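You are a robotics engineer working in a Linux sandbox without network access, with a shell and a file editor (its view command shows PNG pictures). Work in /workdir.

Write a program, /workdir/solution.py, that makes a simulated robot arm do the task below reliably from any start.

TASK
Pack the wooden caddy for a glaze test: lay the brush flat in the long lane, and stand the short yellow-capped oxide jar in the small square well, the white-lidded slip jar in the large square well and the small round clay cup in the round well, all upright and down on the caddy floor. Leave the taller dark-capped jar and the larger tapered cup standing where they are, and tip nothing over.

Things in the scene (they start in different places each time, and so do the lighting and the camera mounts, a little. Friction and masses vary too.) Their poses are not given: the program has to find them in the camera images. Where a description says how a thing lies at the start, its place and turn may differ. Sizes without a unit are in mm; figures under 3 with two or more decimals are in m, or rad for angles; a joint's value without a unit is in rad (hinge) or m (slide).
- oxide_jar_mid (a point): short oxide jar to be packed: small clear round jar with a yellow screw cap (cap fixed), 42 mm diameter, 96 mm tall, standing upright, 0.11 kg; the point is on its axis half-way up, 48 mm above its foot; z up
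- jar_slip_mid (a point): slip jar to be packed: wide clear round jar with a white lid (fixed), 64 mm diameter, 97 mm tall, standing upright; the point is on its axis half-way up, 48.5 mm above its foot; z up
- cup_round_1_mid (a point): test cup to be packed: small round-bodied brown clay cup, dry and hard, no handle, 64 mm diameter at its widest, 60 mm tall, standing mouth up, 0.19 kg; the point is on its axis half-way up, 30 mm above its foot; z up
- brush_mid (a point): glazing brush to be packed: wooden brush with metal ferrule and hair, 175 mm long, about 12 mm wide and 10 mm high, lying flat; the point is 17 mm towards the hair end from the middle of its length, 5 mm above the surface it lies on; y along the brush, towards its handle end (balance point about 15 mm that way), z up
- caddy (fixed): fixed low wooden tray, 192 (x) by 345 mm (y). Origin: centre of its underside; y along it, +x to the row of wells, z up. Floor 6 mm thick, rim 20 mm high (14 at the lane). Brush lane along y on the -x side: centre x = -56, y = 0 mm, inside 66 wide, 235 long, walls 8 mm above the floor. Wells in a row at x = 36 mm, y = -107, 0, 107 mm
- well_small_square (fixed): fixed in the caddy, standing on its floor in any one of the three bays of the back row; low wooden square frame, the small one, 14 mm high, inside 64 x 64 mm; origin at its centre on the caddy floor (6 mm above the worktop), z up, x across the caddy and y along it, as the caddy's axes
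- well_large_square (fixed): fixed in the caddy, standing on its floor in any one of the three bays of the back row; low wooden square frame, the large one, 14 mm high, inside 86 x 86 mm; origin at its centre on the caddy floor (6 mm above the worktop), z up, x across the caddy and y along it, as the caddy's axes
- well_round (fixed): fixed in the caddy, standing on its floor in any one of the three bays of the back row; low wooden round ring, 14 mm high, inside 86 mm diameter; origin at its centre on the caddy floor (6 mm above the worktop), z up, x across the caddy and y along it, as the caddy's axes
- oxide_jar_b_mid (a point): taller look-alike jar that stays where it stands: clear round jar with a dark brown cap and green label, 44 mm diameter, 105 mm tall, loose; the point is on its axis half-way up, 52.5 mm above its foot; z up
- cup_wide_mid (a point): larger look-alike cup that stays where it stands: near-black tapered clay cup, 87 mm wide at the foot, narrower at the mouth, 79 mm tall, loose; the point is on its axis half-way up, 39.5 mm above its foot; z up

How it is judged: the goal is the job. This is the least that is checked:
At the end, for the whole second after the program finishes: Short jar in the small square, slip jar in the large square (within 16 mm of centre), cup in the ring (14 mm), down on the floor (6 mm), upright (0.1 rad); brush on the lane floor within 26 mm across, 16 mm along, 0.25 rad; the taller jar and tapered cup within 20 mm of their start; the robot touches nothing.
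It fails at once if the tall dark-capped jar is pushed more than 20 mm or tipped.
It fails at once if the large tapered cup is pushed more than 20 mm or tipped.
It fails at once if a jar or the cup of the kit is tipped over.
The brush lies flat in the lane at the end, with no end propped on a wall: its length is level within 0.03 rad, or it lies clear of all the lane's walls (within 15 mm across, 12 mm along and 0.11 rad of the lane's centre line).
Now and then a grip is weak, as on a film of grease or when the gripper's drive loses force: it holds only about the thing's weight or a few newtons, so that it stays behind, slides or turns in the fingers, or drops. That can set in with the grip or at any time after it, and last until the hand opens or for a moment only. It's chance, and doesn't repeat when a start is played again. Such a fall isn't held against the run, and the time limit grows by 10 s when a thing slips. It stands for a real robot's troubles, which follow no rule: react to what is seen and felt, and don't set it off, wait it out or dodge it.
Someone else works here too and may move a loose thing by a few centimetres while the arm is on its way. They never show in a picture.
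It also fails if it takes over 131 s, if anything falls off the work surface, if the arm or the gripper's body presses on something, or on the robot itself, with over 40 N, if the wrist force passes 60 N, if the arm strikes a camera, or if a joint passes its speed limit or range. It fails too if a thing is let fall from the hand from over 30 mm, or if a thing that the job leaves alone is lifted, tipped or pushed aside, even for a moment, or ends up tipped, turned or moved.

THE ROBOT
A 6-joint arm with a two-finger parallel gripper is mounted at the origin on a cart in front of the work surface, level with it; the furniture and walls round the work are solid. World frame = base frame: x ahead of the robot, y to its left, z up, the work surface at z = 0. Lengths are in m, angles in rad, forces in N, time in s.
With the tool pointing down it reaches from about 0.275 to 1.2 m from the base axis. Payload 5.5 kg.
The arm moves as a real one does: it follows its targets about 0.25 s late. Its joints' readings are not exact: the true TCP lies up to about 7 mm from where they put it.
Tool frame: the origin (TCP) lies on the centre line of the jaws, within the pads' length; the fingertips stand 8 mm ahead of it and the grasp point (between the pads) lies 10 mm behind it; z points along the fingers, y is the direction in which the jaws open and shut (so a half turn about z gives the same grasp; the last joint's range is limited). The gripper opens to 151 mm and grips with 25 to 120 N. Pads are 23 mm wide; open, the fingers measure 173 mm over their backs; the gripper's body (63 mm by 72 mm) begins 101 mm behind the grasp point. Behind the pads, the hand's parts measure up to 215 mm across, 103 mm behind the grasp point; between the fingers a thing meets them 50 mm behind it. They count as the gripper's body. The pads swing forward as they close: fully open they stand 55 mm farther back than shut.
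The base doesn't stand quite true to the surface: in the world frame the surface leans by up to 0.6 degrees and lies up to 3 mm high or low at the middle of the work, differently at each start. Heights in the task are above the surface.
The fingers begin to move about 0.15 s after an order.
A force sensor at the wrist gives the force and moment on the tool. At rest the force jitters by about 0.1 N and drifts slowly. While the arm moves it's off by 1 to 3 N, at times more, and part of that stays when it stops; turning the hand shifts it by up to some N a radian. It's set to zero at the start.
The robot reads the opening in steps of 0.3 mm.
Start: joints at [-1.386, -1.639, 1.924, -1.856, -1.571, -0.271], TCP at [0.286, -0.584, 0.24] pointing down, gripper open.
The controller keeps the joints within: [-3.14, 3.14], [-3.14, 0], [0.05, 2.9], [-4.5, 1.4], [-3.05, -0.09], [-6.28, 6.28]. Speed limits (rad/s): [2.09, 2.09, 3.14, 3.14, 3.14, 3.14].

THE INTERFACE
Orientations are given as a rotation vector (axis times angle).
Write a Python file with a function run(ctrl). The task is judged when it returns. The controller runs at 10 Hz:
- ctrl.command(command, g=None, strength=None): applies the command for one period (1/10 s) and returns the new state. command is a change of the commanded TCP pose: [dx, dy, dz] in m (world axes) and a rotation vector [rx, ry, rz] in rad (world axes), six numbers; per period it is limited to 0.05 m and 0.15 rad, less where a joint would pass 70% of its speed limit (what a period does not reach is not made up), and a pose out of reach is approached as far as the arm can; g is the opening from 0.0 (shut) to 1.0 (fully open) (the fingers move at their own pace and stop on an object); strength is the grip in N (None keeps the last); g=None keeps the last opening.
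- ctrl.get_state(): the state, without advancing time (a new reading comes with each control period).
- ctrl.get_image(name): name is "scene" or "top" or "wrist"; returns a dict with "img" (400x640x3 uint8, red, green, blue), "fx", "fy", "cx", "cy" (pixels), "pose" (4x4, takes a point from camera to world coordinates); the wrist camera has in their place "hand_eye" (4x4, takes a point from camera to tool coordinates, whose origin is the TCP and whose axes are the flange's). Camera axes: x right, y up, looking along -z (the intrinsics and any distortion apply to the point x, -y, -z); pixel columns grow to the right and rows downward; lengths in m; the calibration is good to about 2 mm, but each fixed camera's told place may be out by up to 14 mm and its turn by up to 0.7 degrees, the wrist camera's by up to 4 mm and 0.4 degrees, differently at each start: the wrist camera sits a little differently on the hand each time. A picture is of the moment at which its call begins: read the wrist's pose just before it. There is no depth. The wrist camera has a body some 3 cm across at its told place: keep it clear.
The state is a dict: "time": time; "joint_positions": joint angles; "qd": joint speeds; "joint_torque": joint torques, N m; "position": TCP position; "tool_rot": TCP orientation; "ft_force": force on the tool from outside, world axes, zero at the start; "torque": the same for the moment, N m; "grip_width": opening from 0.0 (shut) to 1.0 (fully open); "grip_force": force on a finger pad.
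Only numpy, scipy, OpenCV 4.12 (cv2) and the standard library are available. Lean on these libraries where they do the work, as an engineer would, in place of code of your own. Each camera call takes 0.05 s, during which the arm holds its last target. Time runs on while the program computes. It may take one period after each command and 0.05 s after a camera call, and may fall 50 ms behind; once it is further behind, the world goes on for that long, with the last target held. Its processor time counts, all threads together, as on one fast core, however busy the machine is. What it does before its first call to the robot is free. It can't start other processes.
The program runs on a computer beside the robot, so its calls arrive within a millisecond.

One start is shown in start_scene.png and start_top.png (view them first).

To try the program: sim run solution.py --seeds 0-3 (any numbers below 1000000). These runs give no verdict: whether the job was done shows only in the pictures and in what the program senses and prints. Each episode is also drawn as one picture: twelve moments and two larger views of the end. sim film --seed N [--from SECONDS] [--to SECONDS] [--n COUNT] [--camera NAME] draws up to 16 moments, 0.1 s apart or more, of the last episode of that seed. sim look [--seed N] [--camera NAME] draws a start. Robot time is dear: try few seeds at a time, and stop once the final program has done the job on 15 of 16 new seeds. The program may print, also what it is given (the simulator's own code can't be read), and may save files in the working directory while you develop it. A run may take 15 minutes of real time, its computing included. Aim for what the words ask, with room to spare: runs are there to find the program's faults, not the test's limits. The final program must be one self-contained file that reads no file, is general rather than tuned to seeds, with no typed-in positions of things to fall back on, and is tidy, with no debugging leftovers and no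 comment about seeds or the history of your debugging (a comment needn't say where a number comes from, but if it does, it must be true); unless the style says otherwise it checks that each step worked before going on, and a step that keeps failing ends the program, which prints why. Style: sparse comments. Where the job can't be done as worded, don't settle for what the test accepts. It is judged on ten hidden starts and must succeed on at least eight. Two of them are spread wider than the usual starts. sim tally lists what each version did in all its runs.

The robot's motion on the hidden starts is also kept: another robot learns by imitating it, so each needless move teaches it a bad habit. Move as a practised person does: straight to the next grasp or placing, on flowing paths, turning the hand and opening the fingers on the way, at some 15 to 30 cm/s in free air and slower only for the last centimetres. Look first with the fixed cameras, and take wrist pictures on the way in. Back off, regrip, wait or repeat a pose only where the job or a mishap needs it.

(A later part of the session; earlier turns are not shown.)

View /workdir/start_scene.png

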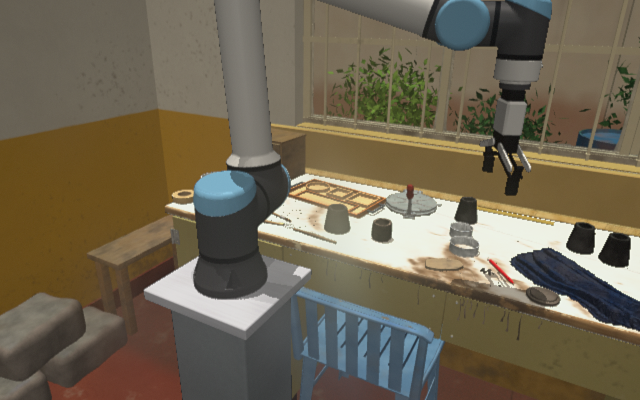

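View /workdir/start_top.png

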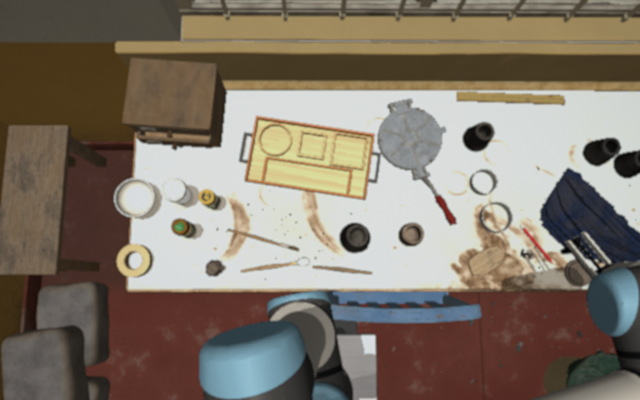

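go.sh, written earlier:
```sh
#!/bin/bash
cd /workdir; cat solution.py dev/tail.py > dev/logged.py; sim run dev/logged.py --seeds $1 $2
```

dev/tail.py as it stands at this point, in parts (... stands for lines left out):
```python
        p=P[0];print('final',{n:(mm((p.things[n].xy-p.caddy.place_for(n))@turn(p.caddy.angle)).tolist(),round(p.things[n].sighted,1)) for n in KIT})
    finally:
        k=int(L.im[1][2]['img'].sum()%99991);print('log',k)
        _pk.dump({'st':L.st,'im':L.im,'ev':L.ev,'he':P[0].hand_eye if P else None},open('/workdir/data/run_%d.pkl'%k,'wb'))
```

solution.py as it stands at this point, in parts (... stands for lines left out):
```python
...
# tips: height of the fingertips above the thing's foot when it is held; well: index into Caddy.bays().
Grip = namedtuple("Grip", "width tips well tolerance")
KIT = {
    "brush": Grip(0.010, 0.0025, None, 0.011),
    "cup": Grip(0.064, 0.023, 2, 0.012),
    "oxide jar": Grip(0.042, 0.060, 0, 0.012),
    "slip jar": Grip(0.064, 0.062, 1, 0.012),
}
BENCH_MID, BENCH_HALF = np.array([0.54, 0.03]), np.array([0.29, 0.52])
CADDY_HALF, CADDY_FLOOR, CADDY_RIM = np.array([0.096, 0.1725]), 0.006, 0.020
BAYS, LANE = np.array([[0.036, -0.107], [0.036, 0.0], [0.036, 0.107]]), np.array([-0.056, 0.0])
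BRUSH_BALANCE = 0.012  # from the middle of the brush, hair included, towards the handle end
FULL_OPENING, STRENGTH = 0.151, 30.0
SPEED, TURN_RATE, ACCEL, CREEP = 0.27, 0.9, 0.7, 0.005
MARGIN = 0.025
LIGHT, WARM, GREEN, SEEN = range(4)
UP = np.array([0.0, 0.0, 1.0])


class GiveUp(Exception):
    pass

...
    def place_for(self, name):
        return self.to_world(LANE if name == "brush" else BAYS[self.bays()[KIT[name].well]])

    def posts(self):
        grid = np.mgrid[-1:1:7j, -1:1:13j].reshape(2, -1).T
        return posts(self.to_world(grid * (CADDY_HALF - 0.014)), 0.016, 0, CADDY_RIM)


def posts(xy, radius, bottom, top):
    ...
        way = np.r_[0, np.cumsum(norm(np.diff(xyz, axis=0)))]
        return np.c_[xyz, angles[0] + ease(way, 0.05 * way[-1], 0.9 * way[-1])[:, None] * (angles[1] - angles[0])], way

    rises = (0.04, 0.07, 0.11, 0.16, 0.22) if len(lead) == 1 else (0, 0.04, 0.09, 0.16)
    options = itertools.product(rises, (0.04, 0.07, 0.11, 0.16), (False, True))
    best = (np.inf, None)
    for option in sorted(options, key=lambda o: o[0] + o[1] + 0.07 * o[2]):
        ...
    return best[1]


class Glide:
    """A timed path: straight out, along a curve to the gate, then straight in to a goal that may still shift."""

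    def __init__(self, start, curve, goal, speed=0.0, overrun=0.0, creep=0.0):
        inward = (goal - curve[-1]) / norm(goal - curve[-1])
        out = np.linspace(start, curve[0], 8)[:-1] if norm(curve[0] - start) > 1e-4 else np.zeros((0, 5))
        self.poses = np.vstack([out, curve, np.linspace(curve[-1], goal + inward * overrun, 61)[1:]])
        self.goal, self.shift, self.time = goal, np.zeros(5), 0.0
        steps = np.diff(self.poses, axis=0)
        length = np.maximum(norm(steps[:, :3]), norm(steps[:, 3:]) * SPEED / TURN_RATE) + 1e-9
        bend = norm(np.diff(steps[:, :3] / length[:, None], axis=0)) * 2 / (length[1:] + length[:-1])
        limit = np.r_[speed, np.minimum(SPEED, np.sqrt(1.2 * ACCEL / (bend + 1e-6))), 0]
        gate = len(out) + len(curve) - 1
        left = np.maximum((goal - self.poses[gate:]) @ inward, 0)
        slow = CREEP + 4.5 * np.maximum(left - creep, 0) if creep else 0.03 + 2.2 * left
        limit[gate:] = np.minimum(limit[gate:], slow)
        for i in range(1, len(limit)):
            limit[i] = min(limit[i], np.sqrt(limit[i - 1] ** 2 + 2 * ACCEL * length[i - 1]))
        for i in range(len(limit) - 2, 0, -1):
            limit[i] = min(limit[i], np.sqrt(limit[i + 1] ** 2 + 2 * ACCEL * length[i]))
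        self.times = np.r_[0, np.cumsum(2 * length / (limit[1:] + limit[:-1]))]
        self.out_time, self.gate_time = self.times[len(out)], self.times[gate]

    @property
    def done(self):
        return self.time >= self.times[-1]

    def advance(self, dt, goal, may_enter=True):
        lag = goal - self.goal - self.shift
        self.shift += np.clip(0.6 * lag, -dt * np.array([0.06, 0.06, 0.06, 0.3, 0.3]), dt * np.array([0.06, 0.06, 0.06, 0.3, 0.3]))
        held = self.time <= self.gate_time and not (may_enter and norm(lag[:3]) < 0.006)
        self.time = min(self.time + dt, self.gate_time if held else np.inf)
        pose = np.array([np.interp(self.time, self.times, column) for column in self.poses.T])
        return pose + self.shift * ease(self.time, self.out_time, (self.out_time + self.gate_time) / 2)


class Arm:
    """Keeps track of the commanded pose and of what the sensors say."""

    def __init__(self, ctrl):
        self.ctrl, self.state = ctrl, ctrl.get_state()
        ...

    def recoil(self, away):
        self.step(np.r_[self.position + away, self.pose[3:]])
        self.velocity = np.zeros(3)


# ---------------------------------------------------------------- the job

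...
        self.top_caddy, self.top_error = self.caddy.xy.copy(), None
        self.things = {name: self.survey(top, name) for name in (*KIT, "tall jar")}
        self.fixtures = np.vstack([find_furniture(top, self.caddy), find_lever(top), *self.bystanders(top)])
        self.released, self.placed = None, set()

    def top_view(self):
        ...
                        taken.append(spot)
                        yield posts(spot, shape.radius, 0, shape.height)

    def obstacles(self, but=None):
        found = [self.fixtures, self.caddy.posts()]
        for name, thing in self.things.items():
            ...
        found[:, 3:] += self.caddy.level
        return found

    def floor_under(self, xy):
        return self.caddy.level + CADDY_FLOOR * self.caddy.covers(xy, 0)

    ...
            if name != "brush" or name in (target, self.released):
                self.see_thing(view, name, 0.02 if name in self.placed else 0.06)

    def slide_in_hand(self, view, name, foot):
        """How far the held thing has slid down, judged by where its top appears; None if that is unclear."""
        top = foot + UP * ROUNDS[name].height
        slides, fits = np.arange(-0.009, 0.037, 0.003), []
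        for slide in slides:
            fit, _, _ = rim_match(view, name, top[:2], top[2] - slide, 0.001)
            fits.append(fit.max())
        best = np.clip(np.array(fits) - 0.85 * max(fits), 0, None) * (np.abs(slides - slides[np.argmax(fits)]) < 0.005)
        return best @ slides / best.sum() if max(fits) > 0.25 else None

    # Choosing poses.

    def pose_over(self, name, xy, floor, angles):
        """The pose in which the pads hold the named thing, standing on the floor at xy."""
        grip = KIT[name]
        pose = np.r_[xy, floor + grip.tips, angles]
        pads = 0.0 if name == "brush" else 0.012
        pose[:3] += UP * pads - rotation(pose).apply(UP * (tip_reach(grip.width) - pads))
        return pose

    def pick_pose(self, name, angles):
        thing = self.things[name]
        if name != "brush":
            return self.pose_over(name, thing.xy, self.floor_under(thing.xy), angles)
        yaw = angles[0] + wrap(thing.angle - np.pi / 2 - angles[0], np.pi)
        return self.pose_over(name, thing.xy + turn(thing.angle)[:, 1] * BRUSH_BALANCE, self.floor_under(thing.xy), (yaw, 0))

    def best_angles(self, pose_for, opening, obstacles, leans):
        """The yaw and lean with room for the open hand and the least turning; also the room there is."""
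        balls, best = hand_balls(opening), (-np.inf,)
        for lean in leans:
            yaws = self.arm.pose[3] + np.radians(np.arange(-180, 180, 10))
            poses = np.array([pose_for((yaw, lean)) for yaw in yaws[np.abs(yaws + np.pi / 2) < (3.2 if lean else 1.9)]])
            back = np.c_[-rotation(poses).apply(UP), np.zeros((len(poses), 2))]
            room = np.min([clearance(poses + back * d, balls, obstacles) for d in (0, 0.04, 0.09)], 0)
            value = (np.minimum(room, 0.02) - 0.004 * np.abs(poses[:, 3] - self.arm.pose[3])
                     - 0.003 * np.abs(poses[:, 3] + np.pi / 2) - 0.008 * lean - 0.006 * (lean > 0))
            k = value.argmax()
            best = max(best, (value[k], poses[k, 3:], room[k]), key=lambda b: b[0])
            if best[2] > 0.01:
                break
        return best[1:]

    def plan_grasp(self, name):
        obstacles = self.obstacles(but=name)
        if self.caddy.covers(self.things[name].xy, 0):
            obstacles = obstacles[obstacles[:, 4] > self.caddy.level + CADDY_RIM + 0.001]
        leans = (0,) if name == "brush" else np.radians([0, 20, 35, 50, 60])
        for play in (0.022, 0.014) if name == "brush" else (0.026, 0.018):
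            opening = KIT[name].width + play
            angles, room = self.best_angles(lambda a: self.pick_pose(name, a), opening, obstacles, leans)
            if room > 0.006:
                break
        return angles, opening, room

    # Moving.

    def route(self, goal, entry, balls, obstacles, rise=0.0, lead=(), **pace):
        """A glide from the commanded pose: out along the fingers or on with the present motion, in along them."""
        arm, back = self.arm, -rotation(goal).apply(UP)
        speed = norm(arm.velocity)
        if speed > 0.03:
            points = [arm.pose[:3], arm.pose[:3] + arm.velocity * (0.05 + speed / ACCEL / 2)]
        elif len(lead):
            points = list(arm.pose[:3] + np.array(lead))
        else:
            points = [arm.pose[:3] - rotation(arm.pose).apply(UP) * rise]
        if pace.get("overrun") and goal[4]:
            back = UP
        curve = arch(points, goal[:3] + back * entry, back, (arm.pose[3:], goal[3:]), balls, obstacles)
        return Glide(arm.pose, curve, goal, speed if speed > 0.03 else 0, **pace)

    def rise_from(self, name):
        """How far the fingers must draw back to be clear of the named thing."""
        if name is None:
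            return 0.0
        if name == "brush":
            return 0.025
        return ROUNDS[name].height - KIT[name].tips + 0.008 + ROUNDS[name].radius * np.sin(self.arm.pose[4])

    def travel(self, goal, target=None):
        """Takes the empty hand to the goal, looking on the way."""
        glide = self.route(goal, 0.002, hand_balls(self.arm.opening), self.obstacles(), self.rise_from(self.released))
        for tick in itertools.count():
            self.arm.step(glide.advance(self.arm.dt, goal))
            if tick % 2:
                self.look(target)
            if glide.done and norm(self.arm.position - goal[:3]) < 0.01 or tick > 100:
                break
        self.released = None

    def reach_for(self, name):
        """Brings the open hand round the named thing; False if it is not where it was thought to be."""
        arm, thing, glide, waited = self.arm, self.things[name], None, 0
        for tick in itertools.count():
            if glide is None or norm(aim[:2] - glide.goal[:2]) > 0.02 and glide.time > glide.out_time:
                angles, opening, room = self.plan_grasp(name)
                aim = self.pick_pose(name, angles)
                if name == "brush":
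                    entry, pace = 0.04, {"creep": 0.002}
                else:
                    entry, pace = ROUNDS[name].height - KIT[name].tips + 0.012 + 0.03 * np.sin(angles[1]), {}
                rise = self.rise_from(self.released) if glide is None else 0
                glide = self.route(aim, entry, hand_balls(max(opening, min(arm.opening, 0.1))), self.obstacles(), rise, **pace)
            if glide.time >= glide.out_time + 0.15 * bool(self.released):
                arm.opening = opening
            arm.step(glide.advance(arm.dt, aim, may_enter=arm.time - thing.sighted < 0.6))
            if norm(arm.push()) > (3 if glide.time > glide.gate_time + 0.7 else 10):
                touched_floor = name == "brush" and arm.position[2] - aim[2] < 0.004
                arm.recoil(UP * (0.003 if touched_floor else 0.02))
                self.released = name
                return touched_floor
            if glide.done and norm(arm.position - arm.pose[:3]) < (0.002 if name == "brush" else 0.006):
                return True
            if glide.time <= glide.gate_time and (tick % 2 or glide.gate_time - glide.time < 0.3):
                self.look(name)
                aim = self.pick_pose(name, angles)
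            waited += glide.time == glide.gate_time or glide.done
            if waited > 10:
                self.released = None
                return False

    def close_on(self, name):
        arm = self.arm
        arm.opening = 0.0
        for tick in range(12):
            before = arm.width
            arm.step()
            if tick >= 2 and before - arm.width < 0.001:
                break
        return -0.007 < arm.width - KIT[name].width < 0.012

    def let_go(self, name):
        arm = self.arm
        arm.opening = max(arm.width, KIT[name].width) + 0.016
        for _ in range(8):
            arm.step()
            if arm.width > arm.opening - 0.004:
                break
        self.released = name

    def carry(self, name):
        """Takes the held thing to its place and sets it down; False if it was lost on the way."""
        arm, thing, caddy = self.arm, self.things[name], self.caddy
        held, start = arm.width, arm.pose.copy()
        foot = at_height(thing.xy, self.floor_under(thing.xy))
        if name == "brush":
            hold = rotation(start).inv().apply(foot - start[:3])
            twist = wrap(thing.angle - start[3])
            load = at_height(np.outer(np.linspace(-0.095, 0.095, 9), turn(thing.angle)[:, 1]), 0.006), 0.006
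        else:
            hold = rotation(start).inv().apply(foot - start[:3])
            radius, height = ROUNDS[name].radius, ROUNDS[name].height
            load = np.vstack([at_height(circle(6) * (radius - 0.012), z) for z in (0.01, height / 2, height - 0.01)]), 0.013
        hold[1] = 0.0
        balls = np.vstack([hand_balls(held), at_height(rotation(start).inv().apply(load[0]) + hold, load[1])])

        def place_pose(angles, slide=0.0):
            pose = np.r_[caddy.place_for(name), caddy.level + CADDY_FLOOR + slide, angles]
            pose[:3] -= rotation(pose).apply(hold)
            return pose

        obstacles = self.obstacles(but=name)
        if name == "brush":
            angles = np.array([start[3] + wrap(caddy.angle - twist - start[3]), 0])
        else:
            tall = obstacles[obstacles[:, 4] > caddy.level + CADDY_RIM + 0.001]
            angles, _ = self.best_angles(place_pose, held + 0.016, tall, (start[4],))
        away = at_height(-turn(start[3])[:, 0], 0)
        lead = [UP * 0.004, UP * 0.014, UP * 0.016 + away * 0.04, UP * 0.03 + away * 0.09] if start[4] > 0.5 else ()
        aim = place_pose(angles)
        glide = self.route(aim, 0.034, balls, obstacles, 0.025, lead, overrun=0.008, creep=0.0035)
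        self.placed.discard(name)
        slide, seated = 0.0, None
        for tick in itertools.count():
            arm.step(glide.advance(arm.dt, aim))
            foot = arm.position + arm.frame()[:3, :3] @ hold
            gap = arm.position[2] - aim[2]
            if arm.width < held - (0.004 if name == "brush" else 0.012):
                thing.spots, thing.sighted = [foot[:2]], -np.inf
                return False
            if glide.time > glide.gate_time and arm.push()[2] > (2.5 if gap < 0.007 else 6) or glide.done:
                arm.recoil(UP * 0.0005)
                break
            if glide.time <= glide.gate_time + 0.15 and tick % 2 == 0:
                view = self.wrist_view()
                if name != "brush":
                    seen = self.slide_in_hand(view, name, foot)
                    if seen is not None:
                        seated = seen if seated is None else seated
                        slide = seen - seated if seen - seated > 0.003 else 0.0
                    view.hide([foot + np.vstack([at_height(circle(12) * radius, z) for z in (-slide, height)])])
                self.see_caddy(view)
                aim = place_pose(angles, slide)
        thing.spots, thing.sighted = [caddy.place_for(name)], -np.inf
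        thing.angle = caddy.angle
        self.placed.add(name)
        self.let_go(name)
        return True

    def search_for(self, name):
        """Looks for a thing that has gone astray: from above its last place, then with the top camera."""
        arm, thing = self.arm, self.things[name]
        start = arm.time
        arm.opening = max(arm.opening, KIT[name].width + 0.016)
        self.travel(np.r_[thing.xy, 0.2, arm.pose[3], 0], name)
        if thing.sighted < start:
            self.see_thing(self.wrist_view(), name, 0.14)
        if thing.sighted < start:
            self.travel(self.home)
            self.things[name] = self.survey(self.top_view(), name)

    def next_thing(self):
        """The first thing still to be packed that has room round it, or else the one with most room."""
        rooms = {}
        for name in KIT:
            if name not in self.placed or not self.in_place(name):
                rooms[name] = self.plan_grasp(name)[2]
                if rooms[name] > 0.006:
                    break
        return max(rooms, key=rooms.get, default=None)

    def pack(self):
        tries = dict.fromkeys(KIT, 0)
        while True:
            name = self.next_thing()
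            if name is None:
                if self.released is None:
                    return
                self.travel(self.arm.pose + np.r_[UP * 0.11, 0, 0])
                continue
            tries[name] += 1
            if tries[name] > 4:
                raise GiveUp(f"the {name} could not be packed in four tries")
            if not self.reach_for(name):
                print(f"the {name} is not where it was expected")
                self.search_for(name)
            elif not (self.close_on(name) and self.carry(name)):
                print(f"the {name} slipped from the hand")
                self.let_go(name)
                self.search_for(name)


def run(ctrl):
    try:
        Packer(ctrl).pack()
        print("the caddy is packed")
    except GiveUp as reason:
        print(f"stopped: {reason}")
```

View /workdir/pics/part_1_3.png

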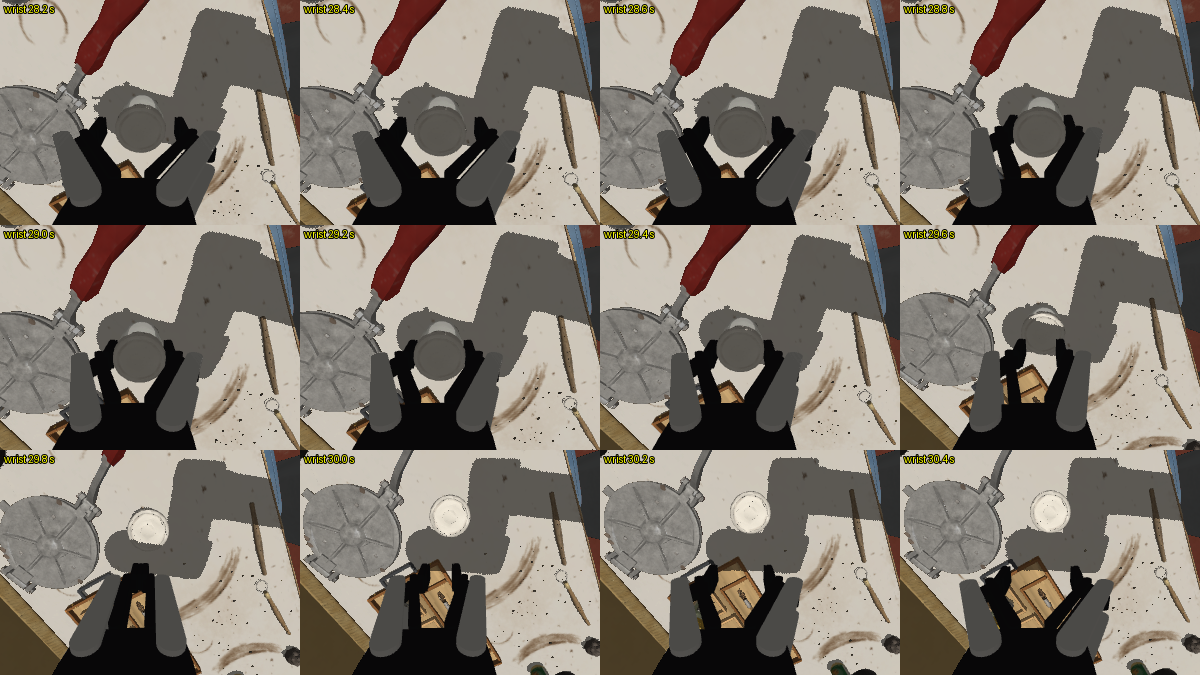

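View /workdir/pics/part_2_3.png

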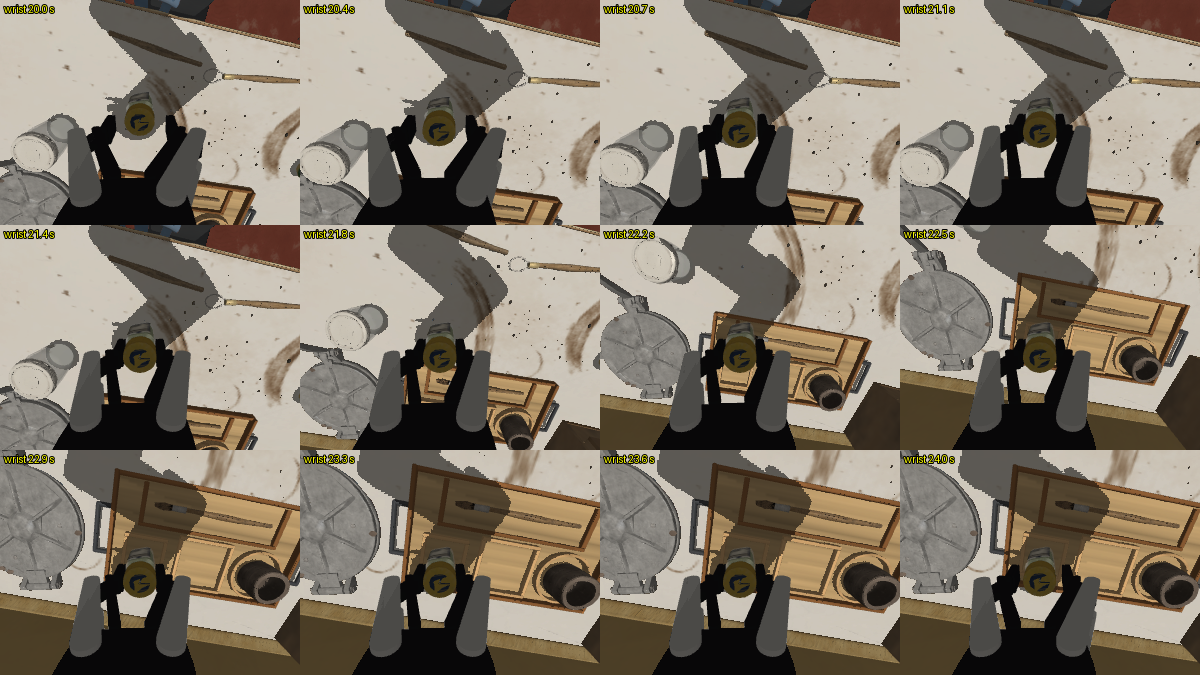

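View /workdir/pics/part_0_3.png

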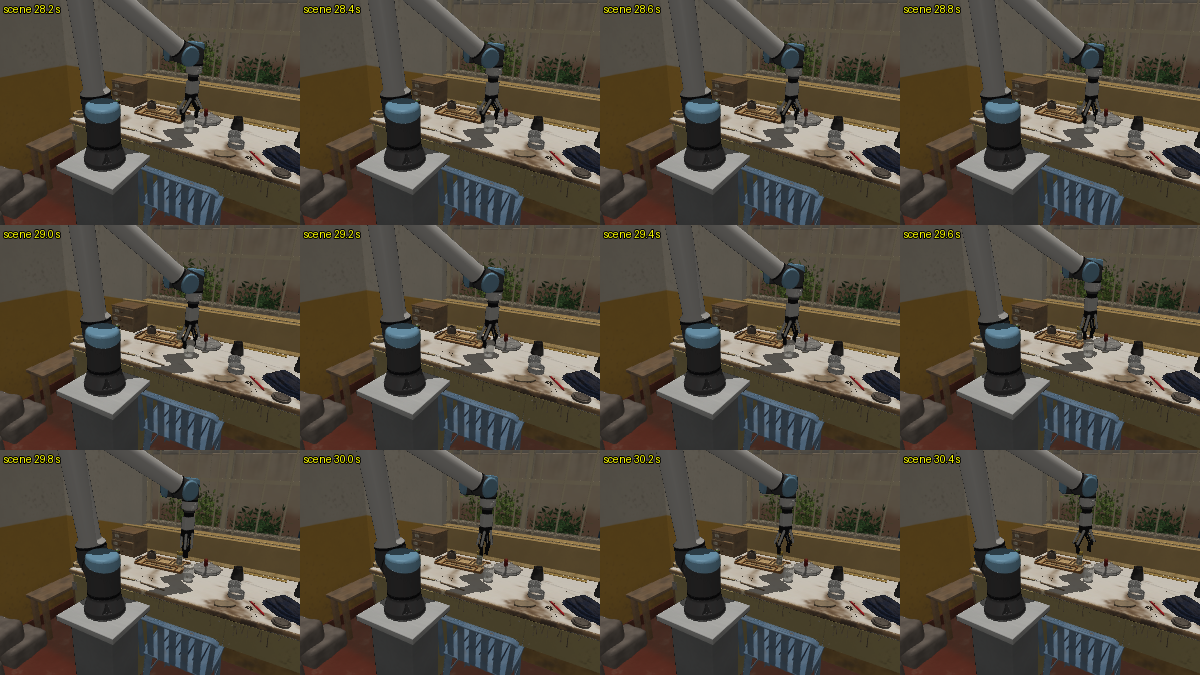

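```bash
cd /workdir; rm data/run_*; python3 - <<'E'
s=open('solution.py').read()
def rep(a,b,n=1):
    global s
    assert s.count(a)==n,(a,s.count(a));s=s.replace(a,b)
rep('Grip(0.010, 0.0025, None, 0.011)','Grip(0.009, 0.0025, None, 0.011)')
rep('Grip(0.042, 0.060, 0','Grip(0.044, 0.052, 0');rep('Grip(0.064, 0.062, 1','Grip(0.064, 0.053, 1')
rep('0.151, 30.0','0.151, 25.0')
rep('SPEED, TURN_RATE, ACCEL, CREEP = 0.27, 0.9, 0.7, 0.005','SPEED, CARRY_SPEED, TURN_RATE, ACCEL = 0.28, 0.22, 0.9, 0.7')
rep('''MARGIN = 0.025
''','''MARGIN = 0.025
# The last stretch of a move: speed, length covered at that speed, and how far to go on if nothing is felt.
Finish = namedtuple("Finish", "speed stretch overrun")
FREE, SKIM = Finish(0.04, 0.0, 0.0), Finish(0.005, 0.002, 0.0)
LAY, STAND = Finish(0.005, 0.003, 0.007), Finish(0.009, 0.005, 0.008)
''')
a=s.index('class Glide');b=s.index('class Arm')
s=s[:a]+'''class Glide:
    """A timed path: straight out, along a curve to the gate, then straight in to a goal that may still shift."""

    def __init__(self, start, curve, goal, finish, speed=0.0, loaded=False):
        inward = (goal - curve[-1]) / (norm(goal - curve[-1]) + 1e-9)
        out = np.linspace(start, curve[0], 8)[:-1] if norm(curve[0] - start) > 1e-4 else np.zeros((0, 5))
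        self.poses = np.vstack([out, curve, np.linspace(curve[-1], goal + inward * finish.overrun, 61)[1:]])
        self.goal, self.shift, self.time = goal, np.zeros(5), 0.0
        steps = np.diff(self.poses, axis=0)
        length = np.maximum(norm(steps[:, :3]), norm(steps[:, 3:]) * SPEED / TURN_RATE) + 1e-9
        bend = norm(np.diff(steps[:, :3] / length[:, None], axis=0)) * 2 / (length[1:] + length[:-1])
        limit = np.r_[speed, np.minimum(SPEED, np.sqrt(1.2 * ACCEL / (bend + 1e-6))), 0]
        if loaded:
            limit[1:] = np.minimum(limit[1:], np.minimum(CARRY_SPEED, 0.03 + speed + 3 * np.cumsum(length)))
        gate = len(out) + len(curve) - 1
        left = np.maximum((goal - self.poses[gate:]) @ inward - finish.stretch, 0)
        limit[gate:] = np.minimum(limit[gate:], finish.speed + 3.5 * left)
        for i in range(1, len(limit)):
            limit[i] = min(limit[i], np.sqrt(limit[i - 1] ** 2 + 2 * ACCEL * length[i - 1]))
        for i in range(len(limit) - 2, 0, -1):
            limit[i] = min(limit[i], np.sqrt(limit[i + 1] ** 2 + 2 * ACCEL * length[i]))
        self.times = np.r_[0, np.cumsum(2 * length / (limit[1:] + limit[:-1] + 1e-9))]
        self.out_time, self.gate_time = self.times[len(out)], self.times[gate]

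    @property
    def done(self):
        return self.time >= self.times[-1]

    def advance(self, dt, goal=None, may_enter=True):
        lag = (self.goal if goal is None else goal) - self.goal - self.shift
        most = dt * np.array([0.06, 0.06, 0.06, 0.3, 0.3])
        self.shift += np.clip(0.6 * lag, -most, most)
        held = self.time <= self.gate_time and not (may_enter and norm(lag[:3]) < 0.006)
        self.time = min(self.time + dt, self.gate_time if held else np.inf)
        pose = np.array([np.interp(self.time, self.times, column) for column in self.poses.T])
        return pose + self.shift * ease(self.time, self.out_time, (self.out_time + self.gate_time) / 2 + 1e-6)


'''+s[b:]
rep('''        self.velocity = np.zeros(3)

''','''        self.velocity, self.forces = np.zeros(3), self.forces[-1:]

''')
rep("rises = (0.04, 0.07, 0.11, 0.16, 0.22) if","rises = (0.025, 0.05, 0.08, 0.12, 0.17, 0.23) if")
rep("(0.04, 0.07, 0.11, 0.16), (False","(0.025, 0.05, 0.09, 0.15), (False")
rep('''    def posts(self):
        grid = np.mgrid[-1:1:7j, -1:1:13j].reshape(2, -1).T
        return posts(self.to_world(grid * (CADDY_HALF - 0.014)), 0.016, 0, CADDY_RIM)
''','''    def block(self):
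        grid = np.mgrid[-1:1:7j, -1:1:13j].reshape(2, -1).T
        return posts(self.to_world(grid * (CADDY_HALF - 0.014)), 0.016, 0, CADDY_RIM)

    def walls(self):
        def frame(centre, half, top):
            t = np.linspace(-1, 1, 2 + int(np.max(half) / 0.004))[:, None]
            return posts(self.to_world(centre + np.vstack([n + t * n[::-1] for n in circle(4)]) * half), 0.003, 0, top)

        small, large, ring = BAYS[list(self.bays())]
        return np.vstack([frame(0, CADDY_HALF - 0.003, CADDY_RIM), frame(LANE, (0.036, 0.12), 0.014),
                          frame(small, 0.035, CADDY_RIM), frame(large, 0.046, CADDY_RIM),
                          posts(self.to_world(ring + circle(36) * 0.046), 0.003, 0, CADDY_RIM)])
''')
a=s.index('    def obstacles(self');b=s.index('    def floor_under')
s=s[:a]+'''    def obstacles(self, but=None, fine=False):
        found = [self.fixtures, self.caddy.walls() if fine else self.caddy.block()]
        for name, thing in self.things.items():
            if name != but and name in ROUNDS:
                top = ROUNDS[name].height + CADDY_FLOOR * (name in self.placed)
                found.append(posts(thing.xy, ROUNDS[name].radius, 0, top))
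        return np.vstack(found) + np.array([0, 0, 0, 1, 1]) * self.caddy.level

'''+s[b:]
a=s.index('    def slide_in_hand');b=s.index('def run(ctrl)')
s=s[:a]+'''    def slide_in_hand(self, view, name, foot):
        """How far the held thing has slid down, judged by where its top appears; None if that is unclear."""
        top = foot + UP * ROUNDS[name].height
        slides = np.arange(-0.006, 0.043, 0.003)
        fits = np.array([rim_match(view, name, top[:2], top[2] - slide, 0.001)[0].max() for slide in slides])
        if fits.max() < 0.25:
            return None
        # The lower edge of a cap fits too, so the highest good fit counts.
        first = slides[np.argmax(fits > 0.8 * fits.max())]
        best = np.clip(fits - 0.75 * fits.max(), 0, None) * (slides < first + 0.007)
        return best @ slides / best.sum()

    # Choosing poses.

    def pick_pose(self, name, grasp):
        """The pose in which the pads hold the named thing where it is now."""
        thing, grip = self.things[name], KIT[name]
        yaw, xy, pads = grasp.yaw, thing.xy, 0.012
        if name == "brush":
            yaw += wrap(thing.angle - np.pi / 2 - yaw, np.pi)
            xy, pads = xy + turn(thing.angle)[:, 1] * (BRUSH_BALANCE + grasp.along), 0.0
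        pose = np.r_[xy, self.floor_under(xy) + grip.tips + grasp.higher, yaw, grasp.lean]
        pose[:3] += UP * pads - rotation(pose).apply(UP * (tip_reach(grip.width) - pads))
        return pose

    def yaws(self, lean):
        yaws = self.arm.pose[3] + np.radians(np.arange(-180, 180, 10))
        return yaws[np.abs(yaws + np.pi / 2) < (3.2 if lean else 1.9)]

    def roomiest(self, poses, opening, obstacles, enough, costs=0.0):
        """The pose that best trades room for the open hand against turning it: its value, index and room."""
        poses = np.array(poses)
        back = np.c_[-rotation(poses).apply(UP), np.zeros((len(poses), 2))]
        room = np.min([clearance(poses + back * d, hand_balls(opening), obstacles) for d in (0, 0.04, 0.09)], 0)
        value = (np.minimum(room, enough) - costs - 0.003 * np.abs(poses[:, 3] - self.arm.pose[3])
                 - 0.003 * np.abs(poses[:, 3] + np.pi / 2))
        return value.max(), value.argmax(), room[value.argmax()]

    def plan_grasp(self, name):
        """Tries the plainest grasps first, then narrower or leaning ones; returns the best and its room."""
        width, best = KIT[name].width, (-np.inf,)
        obstacles = self.obstacles(but=name, fine=self.caddy.covers(self.things[name].xy, 0.03))
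        if name == "brush":
            enough = 0.008
            tiers = [[Grasp(-np.pi / 2, 0, width + play, along, higher) for along in np.arange(-4, 5) * 0.012]
                     for higher in (0, 0.009, 0.015) for play in (0.02, 0.014)]
        else:
            enough = 0.02
            tiers = ([Grasp(yaw, lean, width + play, 0, 0) for yaw in self.yaws(lean)]
                     for lean in np.radians([0, 20, 35, 50, 60]) for play in (0.026, 0.018))
        for rank, grasps in enumerate(tiers):
            costs = np.array([0.001 * rank + 0.1 * abs(g.along) + 0.2 * g.higher + 0.004 * (g.lean > 0) for g in grasps])
            poses = [self.pick_pose(name, g) for g in grasps]
            value, k, room = self.roomiest(poses, grasps[0].opening, obstacles, enough, costs)
            best = max(best, (value, grasps[k], room), key=lambda b: b[0])
            if best[2] > enough / 2:
                break
        return best[1:]

    # Moving.

    def route(self, goal, entry, finish, balls, obstacles, lead, loaded=False):
        """A glide from the commanded pose, out by the lead's points or on with the present motion."""
        arm = self.arm
        speed = norm(arm.velocity) * (norm(arm.velocity) > 0.05)
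        if speed:
            lead = [np.zeros(3), arm.velocity * (0.05 + speed / ACCEL / 2)]
        back = UP if loaded else -rotation(goal).apply(UP)
        curve = arch(list(arm.pose[:3] + lead), goal[:3] + back * entry, back, (arm.pose[3:], goal[3:]), balls, obstacles)
        return Glide(arm.pose, curve, goal, finish, speed, loaded)

    def depth(self, name, lean):
        """How far the fingers must draw back to be clear of the named thing."""
        if name == "brush":
            return 0.025
        return ROUNDS[name].height - KIT[name].tips + 0.006 + ROUNDS[name].radius * np.sin(lean)

    def way_out(self):
        pose = self.arm.pose
        return [-rotation(pose).apply(UP) * (self.depth(self.released, pose[4]) if self.released else 0)]

    def travel(self, goal, target=None):
        """Takes the empty hand to the goal, looking on the way."""
        arm = self.arm
        if norm(goal[:2] - arm.pose[:2]) < 0.01 and goal[4] == arm.pose[4] == 0:
            glide = Glide(arm.pose, arm.pose[None], goal, FREE)
        else:
            glide = self.route(goal, 0.002, FREE, hand_balls(arm.opening), self.obstacles(), self.way_out())
        for tick in range(100):
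            arm.step(glide.advance(arm.dt))
            if tick % 2:
                self.look(target)
            if glide.done and norm(arm.position - goal[:3]) < 0.01:
                break
        self.released = None

    def reach_for(self, name):
        """Brings the open hand round the named thing; False if it is not where it was thought to be."""
        arm, thing, glide, waited = self.arm, self.things[name], None, 0
        for tick in itertools.count():
            if glide is None or norm(aim[:2] - glide.goal[:2]) > 0.02 and glide.time > glide.out_time:
                grasp, _ = self.plan_grasp(name)
                aim, finish = self.pick_pose(name, grasp), SKIM if name == "brush" else FREE
                if name == "brush" and self.tries[name] > 1:
                    finish = Finish(SKIM.speed, 0.014 if self.caddy.covers(aim[:2], 0.04) else 0.003, 0.002)
                if self.released == name and norm(aim - arm.pose - np.r_[UP, 0, 0] * (aim - arm.pose)) < 0.008:
                    glide = Glide(arm.pose, arm.pose[None], aim, finish)
                else:
                    balls = hand_balls(max(grasp.opening, min(arm.opening, 0.1)))
                    entry = self.depth(name, grasp.lean) + (0.015 if name == "brush" else 0.004)
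                    glide = self.route(aim, entry, finish, balls, self.obstacles(), self.way_out())
            if glide.time >= glide.out_time + 0.15 * (self.released not in (None, name)):
                arm.opening = grasp.opening
            arm.step(glide.advance(arm.dt, aim, may_enter=arm.time - thing.sighted < 0.6))
            near_floor = name == "brush" and arm.position[2] - aim[2] < 0.004
            if tick > 1 and norm(arm.push()) > (3 if near_floor else 8):
                arm.recoil(UP * (0.003 if near_floor else 0.02))
                self.released = name
                return near_floor
            if glide.done and norm(arm.position - arm.pose[:3]) < (0.002 if name == "brush" else 0.008):
                return True
            if glide.time <= glide.gate_time and (tick % 2 or glide.gate_time - glide.time < 0.3):
                self.look(name)
                aim = self.pick_pose(name, grasp)
            waited += glide.time == glide.gate_time or glide.done
            if waited > 10:
                self.released = None
                return False

    def close_on(self, name):
        arm = self.arm
        arm.opening = 0.0
        for tick in range(12):
            before = arm.width
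            arm.step()
            if tick >= 2 and before - arm.width < 0.001:
                break
        return -0.007 < arm.width - KIT[name].width < 0.012

    def let_go(self, name):
        arm = self.arm
        arm.opening = max(arm.width, KIT[name].width) + 0.016
        for _ in range(8):
            arm.step()
            if arm.width > arm.opening - 0.004:
                break
        arm.forces, self.released = arm.forces[-1:], name

    def set_down(self, glide, goal):
        """Follows the glide until the held thing is felt to stand; returns how far above the goal that was."""
        arm = self.arm
        while not glide.done:
            arm.step(glide.advance(arm.dt, goal))
            if arm.push()[2] > (2.5 if arm.position[2] - goal[2] < 0.008 else 5):
                break
        gap = arm.position[2] - goal[2]
        arm.recoil(UP * 0.0005)
        return gap

    def plan_carry(self, name, hold, place_pose):
        arm, thing, start = self.arm, self.things[name], self.arm.pose
        if name == "brush":
            load = at_height(np.outer(np.linspace(-0.095, 0.095, 9), turn(thing.angle)[:, 1]), 0.006)
            yaw = start[3] + wrap(self.caddy.angle - thing.angle)
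        else:
            load = np.vstack([at_height(circle(6) * (ROUNDS[name].radius - 0.01), z)
                              for z in np.linspace(0.008, ROUNDS[name].height - 0.008, 4)])
            yaws = self.yaws(0)
            tall = self.obstacles(but=name)
            tall = tall[tall[:, 4] > self.caddy.level + CADDY_RIM + 0.001]
            yaw = yaws[self.roomiest([place_pose(y) for y in yaws], arm.width + 0.016, tall, 0.02)[1]]
        balls = np.vstack([hand_balls(arm.width), at_height(rotation(start).inv().apply(load) + hold, 0.01)])
        lead, away = [UP * 0.025], at_height(-turn(start[3])[:, 0], 0)
        if start[4] > 0.5:
            lead = [UP * 0.003, UP * 0.012, UP * 0.014 + away * 0.04, UP * 0.03 + away * 0.09]
        finish = LAY if name == "brush" else STAND
        return self.route(place_pose(yaw), 0.03, finish, balls, self.obstacles(but=name), lead, loaded=True)

    def carry(self, name):
        """Takes the held thing to its place and sets it down; False if it slipped on the way."""
        arm, thing, caddy = self.arm, self.things[name], self.caddy
        held, start = arm.width, arm.pose.copy()
        foot = at_height(thing.xy, self.floor_under(thing.xy))
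        if name == "brush":
            foot[2] = start[2] - tip_reach(held) - KIT[name].tips
        hold = rotation(start).inv().apply(foot - start[:3]) * [1, 0, 1]
        slide, seated = 0.0, None

        def place_pose(yaw):
            pose = np.r_[caddy.place_for(name), caddy.level + CADDY_FLOOR + slide, yaw, start[4]]
            pose[:3] -= rotation(pose).apply(hold)
            return pose

        self.placed.discard(name)
        glide = self.plan_carry(name, hold, place_pose)
        aim = glide.goal
        for tick in itertools.count():
            thing.spots = [foot[:2]]
            arm.step(glide.advance(arm.dt, aim))
            foot = arm.position + arm.frame()[:3, :3] @ hold
            if arm.width < held - (0.004 if name == "brush" else 0.012):
                return False
            if glide.time > glide.gate_time + 0.15:
                break
            lifting = norm(arm.position[:2] - start[:2]) < 0.012
            if tick % 2 == 0 or lifting and name != "brush":
                view = self.wrist_view()
                if name != "brush":
                    seen = self.slide_in_hand(view, name, foot)
                    if seen is not None:
                        seated = seen if seated is None else seated
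                        slide = seen - seated if seen - seated > 0.004 else 0.0
                    if slide and lifting:
                        back = np.r_[arm.position[:2], min(start[2] + slide, arm.position[2]), arm.pose[3:]]
                        arm.recoil(0)
                        self.set_down(Glide(arm.pose, arm.pose[None] + np.r_[UP * 1e-3, 0, 0], back, STAND), back)
                        return False
                    shape = ROUNDS[name]
                    view.hide([foot + np.vstack([at_height(circle(12) * shape.radius, z) for z in (-slide, shape.height)])])
                self.see_caddy(view)
                aim = place_pose(aim[3])
        gap = self.set_down(glide, aim)
        if arm.width < held - (0.004 if name == "brush" else 0.012):
            return False
        thing.spots, thing.angle, thing.sighted = [caddy.place_for(name)], caddy.angle, -np.inf
        self.placed.add(name)
        self.let_go(name)
        return True

    def search_for(self, name):
        """Looks for a thing that has gone astray: from here, from above its last place, then with the top camera."""
        arm, thing = self.arm, self.things[name]
        start = arm.time
        self.look(name)
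        if thing.sighted <= start:
            self.travel(np.r_[thing.xy, max(0.2, arm.pose[2] + 0.02), arm.pose[3], 0], name)
        if thing.sighted <= start:
            self.see_thing(self.wrist_view(), name, 0.14)
        if thing.sighted <= start:
            self.travel(self.home)
            self.things[name] = self.survey(self.top_view(), name)

    def next_thing(self):
        """The first thing still to be packed that has room round it, or else the one with most room."""
        rooms = {}
        for name in KIT:
            if name not in self.placed or not self.in_place(name):
                rooms[name] = self.plan_grasp(name)[1]
                if rooms[name] > 0.004:
                    break
        return max(rooms, key=rooms.get, default=None)

    def pack(self):
        while True:
            name = self.next_thing()
            if name is None:
                if self.released is None:
                    return
                self.travel(self.arm.pose + np.r_[UP * 0.1, 0, 0])
                continue
            self.tries[name] += 1
            if self.tries[name] > 4:
                raise GiveUp(f"the {name} could not be packed in four tries")
            if not self.reach_for(name):
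                print(f"the {name} is not where it was expected")
                self.search_for(name)
            elif not (self.close_on(name) and self.carry(name)):
                print(f"the {name} slipped in the hand")
                self.let_go(name)
                self.search_for(name)


'''+s[b:]
rep("self.released, self.placed = None, set()","self.released, self.placed, self.tries = None, set(), dict.fromkeys(KIT, 0)")
rep('BENCH_MID, BENCH_HALF =','''# along: from the brush's balance point; higher: above the usual height of the fingertips.
Grasp = namedtuple("Grasp", "yaw lean opening along higher")
BENCH_MID, BENCH_HALF =''')
open('solution.py','w').write(s)
s=open('dev/tail.py').read()
rep("_pk.dump({'st':L.st,'im':L.im,","[_pk.dump(L.im[i:i+70],open('/workdir/data/im_%d_%d.pkl'%(k,i//70),'wb')) for i in range(0,len(L.im),70)]\n        _pk.dump({'st':L.st,")
rep("'slides',","'gf',round(min(st['grip_force'] for _,_,st in L.st[-25:-5]),1),'slides',")
open('dev/tail.py','w').write(s)
E
df -h /workdir | tail -1; dev/go.sh 1,2,5,11,20,72
```

```text
/dev/vda        252G  2.8G   79G   4% /
seed 1: ran (42.63 s, 0.38 s of it while the program computed)
  peaks (forces smoothed over 0.04 s; joint_speed as a share of its limit): {'wrist_N': 25.25, 'joint_speed': 0.41}
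  printed:
    5.5 reach brush True [427.1 102.8  13. ] [-64.   0.] lvl 2.1
    5.9   closed True 7.3 25.0
    9.0   stop z 18.4 push [-0.7 -0.1  2.8] gap -0.5
    9.4   carry True lvl 2.6 Fz [ 0. -0.  0. -0.  3.  3.  0.  0.  0.] gf 24.9 slides []
    12.2 reach cup True [450.8 370.9  31.7] [-151.    0.] lvl 0.6
    12.7   closed True 62.0 24.7
    13.2   stop z 35.7 push [ 1.3  0.1 -1.7] gap 0
    14.7   stop z 28.1 push [-0.6  0.9  3.4] gap -6.2
    14.8   carry False lvl 1.6 Fz [2. 2. 3. 2. 2. 2. 2. 6. 1.] gf 0.0 slides [3.2, 3.7, 6.9, 12.8]
    the cup slipped in the hand
    18.0 reach cup True [449.5 370.1  31.9] [-151.    0.] lvl 0.0
    18.5   closed True 61.5 25.3
    22.5   stop z 29.9 push [-5.6  0.6 18.9] gap -2.7
    22.9   carry True lvl 2.5 Fz [-2. -2. -2. -2. 17. 26. 10.  1.  0.] gf 27.2 slides [3.2, 3.7, 6.9, 12.8, 0.4, 0.5, 0.5, 0.5, 0.5, 0.5, 0.4, 0.5, 0.4, 0.2, 0.8, 0.5]
    25.7 reach oxide jar True [ 412.5 -217.    62. ] [-151.    0.] lvl 1.1
    26.2   closed True 46.1 25.4
    31.2   stop z 63.4 push [-3.2 -0.3 14. ] gap -2.2
    31.6   carry True lvl 2.8 Fz [-1. -1. -1. -1. 13. 19.  8. -0.  0.] gf 25.9 slides [-1.4, -1.3, -1.2, -1.1, -1.4, -1.5, -1.4, -1.4, -0.7, -0.8, -1.5, -1.1, -1.3, -1.6, -1.4, -1.3]
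    34.2 reach slip jar True [346.  382.5  60.2] [-151.    0.] lvl 1.0
    34.7   closed True 60.6 25.6
    39.8   stop z 60.3 push [-3.5  1.7 14.5] gap -2.6
    40.2   carry True lvl 2.8 Fz [-4. -3. -3. -3. 11. 18.  7.  0.  0.] gf 27.6 slides [-2.4, -2.6, -2.6, -2.8, -2.8, -2.7, -2.7, -2.8, -2.6, -2.9, -2.6, -1.9, -2.7, -2.6, -2.8, -2.6]
    the caddy is packed
    final {'brush': ([2.4, -0.9], 11.1), 'cup': ([-0.1, 1.3], 32.6), 'oxide jar': ([-0.6, -0.8], 32.6), 'slip jar': ([1.4, -0.0], 41.2)}
    log 45348
seed 2: ran (51.24 s, 0.49 s of it while the program computed)
  peaks (forces smoothed over 0.04 s; joint_speed as a share of its limit): {'wrist_N': 16.19, 'joint_speed': 0.34}; upsets: ['oxide_jar was moved 19 mm at 2.2 s']
  printed:
    4.9 reach brush True [441.9  84.6  12.8] [-91.   0.] lvl 2.0
    5.3   closed True 7.3 25.0
    8.1   stop z 19.3 push [-3.   0.7 12.3] gap 1.8
    8.5   carry True lvl 1.0 Fz [-1. -0. -0.  0. 12. 16.  6. -0.  0.] gf 25.0 slides []
    10.8 reach cup True [463.9 267.5  33.1] [-98.   0.] lvl 2.4
    11.3   closed True 62.3 24.7
    14.6   stop z 33.8 push [-1.7  0.6  7.4] gap 1.1
    15.0   carry True lvl 2.6 Fz [-2. -2. -2. -2.  5. 12.  3. -0.  0.] gf 27.2 slides [1.4, 1.6, 1.7, 1.8, 1.8, 1.7, 1.5, 1.7, 1.9, 1.7, 1.9]
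    17.7 reach oxide jar True [ 448.5 -149.3   62.2] [-98.   0.] lvl -0.2
    18.1   closed True 47.2 24.9
    21.4   stop z 66.0 push [-1.6  0.3  9.3] gap 2.4
    21.8   carry True lvl 0.9 Fz [-1. -1. -1. -1.  8. 15.  5.  0.  0.] gf 25.9 slides [-1.4, -1.4, -1.4, -1.4, -1.4, -1.4, -1.3, -1.4, -1.5, -1.5, -1.4]
    26.9   stop z 16.8 push [-0.9  0.1  3.3] gap 0
    27.0 reach brush True [581.9  53.5  16.8] [-98.   0.] lvl 0.9
    27.4   closed True 7.3 25.0
    29.7   stop z 20.0 push [-3.   0.7 10.5] gap 2.8
    30.1   carry True lvl 0.9 Fz [-0. -0.  0.  0. 11. 15.  6.  0.  0.] gf 24.9 slides []
    33.9 reach slip jar True [ 561.5 -498.4   59.6] [-98.   0.] lvl 1.5
    34.8   closed False 0.0 0.0
    the slip jar slipped in the hand
    38.3 reach slip jar True [ 563.9 -499.8   59.7] [-98.   0.] lvl 1.5
    39.2   closed False 0.0 0.0
    the slip jar slipped in the hand
    42.6 reach slip jar True [ 564.1 -499.6   59.7] [-98.   0.] lvl 1.5
    43.5   closed False 0.0 0.0
    the slip jar slipped in the hand
    47.0 reach slip jar True [ 564.2 -500.    59.7] [-98.   0.] lvl 1.5
    47.9   closed False 0.0 0.0
    the slip jar slipped in the hand
    stopped: the slip jar could not be packed in four tries
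    final {'brush': ([1.8, 0.3], 31.0), 'cup': ([-0.1, 0.3], 15.9), 'oxide jar': ([2.6, 1.7], 30.8), 'slip jar': ([-28.4, -428.2], 49.8)}
    log 77322
seed 5: ran (33.82 s, 0.37 s of it while the program computed)
  peaks (forces smoothed over 0.04 s; joint_speed as a share of its limit): {'wrist_N': 19.88, 'joint_speed': 0.4}
  printed:
    4.9 reach brush True [417.2 100.4  14.3] [-90.   0.] lvl 3.4
    5.3   closed True 7.3 25.0
    8.0   stop z 20.9 push [-2.2  0.8  9. ] gap 2.6
    8.4   carry True lvl 1.9 Fz [-1. -0. -1. -0.  9. 13.  6. -0.  0.] gf 25.8 slides []
    11.2 reach cup True [597.6 353.4  33.3] [-154.    0.] lvl 2.5
    11.7   closed True 62.0 26.0
    16.1   stop z 30.0 push [-2.4  1.  10.1] gap -2.6
    16.5   carry True lvl 2.5 Fz [-2. -2. -2. -2.  8. 15.  4.  0.  0.] gf 27.1 slides [0.5, 0.4, 0.4, 0.4, 0.4, 0.3, -0.1, -0.0, 0.4, 0.4, 0.0, 0.2, 0.4, 0.4]
    19.6 reach oxide jar True [ 469.  -266.6   63.7] [-74.  20.] lvl 2.8
    20.1   closed True 44.1 26.2
    23.7   stop z 69.8 push [-3.   0.2 14.1] gap 6.0
    24.1   carry True lvl 0.5 Fz [-2. -1. -1. -1. 13. 20.  9.  0. -0.] gf 25.8 slides [1.1, 1.3, 3.2, 3.0, 1.2, 1.1, 1.0, 1.2, 3.2, 3.1, 6.5, 1.2, 1.3, 0.7]
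    26.7 reach slip jar True [ 463.  -156.7   61.4] [-84.   0.] lvl 1.8
    27.2   closed True 62.0 25.3
    31.0   stop z 66.5 push [-1.2 -0.9  4.8] gap 4.0
    31.4   carry True lvl 2.4 Fz [-4. -4. -4. -4.  1.  8.  1.  0. -0.] gf 27.6 slides [3.3, 3.3, 3.2, 3.3, 3.4, 3.3, 3.5, 3.9, 3.5, 3.6, 1.2, 3.4, 3.4, 3.3]
    the caddy is packed
    final {'brush': ([1.6, 1.8], 9.4), 'cup': ([-0.9, -1.1], 25.6), 'oxide jar': ([1.1, -3.1], 32.4), 'slip jar': ([0.2, -1.8], 32.4)}
    log 30601
seed 11: stopped at 42.62 s: the arm or the gripper's body pressed on something with over 40 N (gripper body on disc_press_c0) (42.62 s, 0.39 s of it while the program computed)
  peaks (forces smoothed over 0.04 s; joint_speed as a share of its limit): {'wrist_N': 53.22, 'joint_speed': 0.5}
  printed:
    4.8 reach brush True [442.6  26.2   9.4] [-105.    0.] lvl -1.5
    5.2   closed True 7.3 24.9
    8.1   stop z 16.2 push [-1.   0.3  4.1] gap 0.7
    8.5   carry True lvl -0.9 Fz [ 0.  0. -0.  0.  4. 10.  2.  0.  0.] gf 24.9 slides []
    10.9 reach cup True [538.1 319.5  25.8] [-149.    0.] lvl -5.0
    11.4   closed True 62.3 25.4
    11.9   stop z 30.0 push [-0.3  0.6 -5. ] gap 0
    12.3   stop z 35.7 push [ 0.4 -1.2  4. ] gap 5.7
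    12.4   carry False lvl -5.0 Fz [13.  3. -2. -2. -2.  4.  8. 10. 10.] gf 0.0 slides [0.3, 0.5, 4.2, 13.6]
    the cup slipped in the hand
    19.2   stop z 14.6 push [-0.7  0.1  4.1] gap 0
    19.3 reach brush True [571.   55.3  14.5] [-99.   0.] lvl -3.0
    19.7   closed True 7.3 25.0
    21.9   stop z 17.0 push [-4.   1.5 15.3] gap 3.6
    22.3   carry True lvl -3.0 Fz [-0. -0. -0.  0. 15. 21.  9.  0. -0.] gf 25.0 slides []
    24.9 reach cup True [537.6 321.8  22.8] [-159.    0.] lvl -6.1
    25.4   closed True 62.3 25.6
    29.5   stop z 26.4 push [-3.3  0.9 13.4] gap -4.0
    29.9   carry True lvl 0.2 Fz [-1. -1. -1. -1. 12. 19.  7.  1.  1.] gf 27.2 slides [0.3, 0.5, 4.2, 13.6, 0.2, 0.3, 0.3, 0.3, 0.3, 0.3, 0.3, 0.2, 0.0, 0.1, 0.0, 0.3]
    32.2 reach oxide jar True [483.3 218.6  60.8] [-139.    0.] lvl -2.1
    32.6   closed True 46.9 25.1
    36.2   stop z 63.8 push [-1.4  0.9  8.7] gap 2.8
    36.6   carry True lvl -1.8 Fz [-1. -1. -1. -1.  8. 14.  5.  0.  0.] gf 26.0 slides [-6.0, -6.0, -6.0, -6.0, -6.0, -6.0, -6.0, -6.0, -6.0, -6.0, -6.0, -6.0, -6.0]
    41.0 reach slip jar True [ 417.7 -336.2   51. ] [ 1. 20.] lvl -10.0
    41.5   closed True 60.6 25.8
    log 70562
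seed 20: ran (35.86 s, 0.46 s of it while the program computed)
  peaks (forces smoothed over 0.04 s; joint_speed as a share of its limit): {'wrist_N': 30.81, 'joint_speed': 0.34}; upsets: ['oxide_jar was moved 26 mm at 3.3 s']
  printed:
    4.8 reach brush True [452.8  51.4  16.6] [-92.   0.] lvl 5.8
    5.2   closed True 6.4 24.5
    8.0   stop z 23.3 push [-1.1  0.5  4.3] gap 0.6
    8.4   carry True lvl 6.3 Fz [-0. -0. -0. -0.  4. 12.  4.  0.  0.] gf 23.5 slides []
    11.2 reach cup True [ 317.8 -299.5   34.5] [-90.   0.] lvl 5.2
    11.7   closed True 62.0 24.7
    16.7   stop z 36.0 push [-5.7  0.1 16.5] gap 0.7
    17.1   carry True lvl 5.1 Fz [-2. -2. -2. -1. 15. 23. 10.  0.  0.] gf 27.0 slides [3.5, 3.4, 3.5, 3.6, 3.4, 3.5, 3.6, 3.9, 3.8, 4.1, 3.8, 3.8, 3.9, 3.9, 3.3, 1.2]
    20.9 reach oxide jar True [413.9 323.9  69.5] [-70.   0.] lvl 5.3
    21.4   closed True 46.4 24.6
    24.8   stop z 72.6 push [-4.   1.1 15.6] gap 5.9
    25.2   carry True lvl 3.9 Fz [-2. -1. -1. -1. 14. 23. 10. -0. -0.] gf 25.9 slides [2.7, 2.9, 2.8, 2.8, 2.9, 2.9, 3.0, 2.8, 2.8, 2.6, 2.7, 2.2, 2.2]
    28.3 reach slip jar True [342.7 378.5  64.3] [-90.   0.] lvl 5.4
    28.8   closed True 62.6 25.4
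    33.1   stop z 71.0 push [-6.2  2.8 25.3] gap 7.2
    33.5   carry True lvl 3.7 Fz [-4. -4. -4. -4. 21. 31. 15.  0.  0.] gf 27.6 slides [1.3, 1.3, 0.9, 3.1, 3.0, 3.0, 1.4, 1.3, 1.3, 2.8, 1.1, 0.9, 0.6, 1.4, 1.3, 3.2]
    the caddy is packed
    final {'brush': ([0.5, -3.2], 9.3), 'cup': ([-0.3, -1.8], 26.9), 'oxide jar': ([-0.4, 1.9], 26.6), 'slip jar': ([1.2, 2.0], 34.4)}
    log 81080
seed 72: ran (33.52 s, 0.52 s of it while the program computed)
  peaks (forces smoothed over 0.04 s; joint_speed as a share of its limit): {'wrist_N': 17.57, 'joint_speed': 0.41}; upsets: ['oxide_jar was moved 23 mm at 2.1 s']
  printed:
    5.2 reach brush True [526.  138.1  13.5] [-98.   0.] lvl 2.6
    5.6   closed True 7.3 25.0
    8.2   stop z 21.4 push [-2.9  0.3  8.5] gap 2.3
    8.6   carry True lvl 2.7 Fz [ 0.  0.  0.  1.  9. 14.  6.  0.  0.] gf 24.3 slides []
    10.9 reach cup True [ 457.3 -226.2   30. ] [-67.   0.] lvl 1.1
    11.4   closed True 61.5 24.9
    15.9   stop z 31.5 push [-3.5 -0.3 12.2] gap -1.6
    16.3   carry True lvl 3.0 Fz [-1. -1. -1. -1. 11. 18.  7.  0.  1.] gf 27.1 slides [-0.6, -0.5, -0.4, -0.6, -0.7, -0.8, -0.8, -0.8, -0.6, -0.6, -0.5, -0.2, -0.2, -0.4]
    18.8 reach oxide jar True [479.6 -61.8  64.8] [-87.   0.] lvl 2.6
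    19.3   closed True 44.7 26.1
    22.4   stop z 66.4 push [-3.1  0.4 12.9] gap 1.1
    22.8   carry True lvl 2.5 Fz [-1. -1. -1. -1. 12. 18.  7.  1.  1.] gf 25.8 slides [-0.5, -0.5, -0.5, -0.3, -0.4, -0.2, -0.4, -0.1, -0.3, -0.6]
    25.7 reach slip jar True [484.8 298.1  62.1] [-87.   0.] lvl 3.4
    26.2   closed True 62.0 25.5
    30.7   stop z 65.4 push [-1.6  2.   7.2] gap 3.1
    31.1   carry True lvl 2.2 Fz [-3. -3. -3. -3.  4. 11.  3.  1.  0.] gf 27.4 slides [-2.1, -2.3, -2.5, -2.2, 0.9, 0.7, 0.6, 1.2, 0.8, 1.3, 1.4, 0.9, -2.8, 1.0, -2.3, 0.5]
    the caddy is packed
    final {'brush': ([3.0, 0.9], 9.5), 'cup': ([0.8, -0.5], 24.6), 'oxide jar': ([1.3, -0.4], 24.0), 'slip jar': ([0.0, 1.1], 32.1)}
    log 38586
seed 1 drawn, picture: /workdir/pics/film_18_1.png
seed 2 drawn, picture: /workdir/pics/film_18_2.png
seed 5 drawn, picture: /workdir/pics/film_18_5.png
seed 11 drawn, picture: /workdir/pics/film_18_11.png
seed 20 drawn, picture: /workdir/pics/film_18_20.png
seed 72 drawn, picture: /workdir/pics/film_18_72.png
6 run
```

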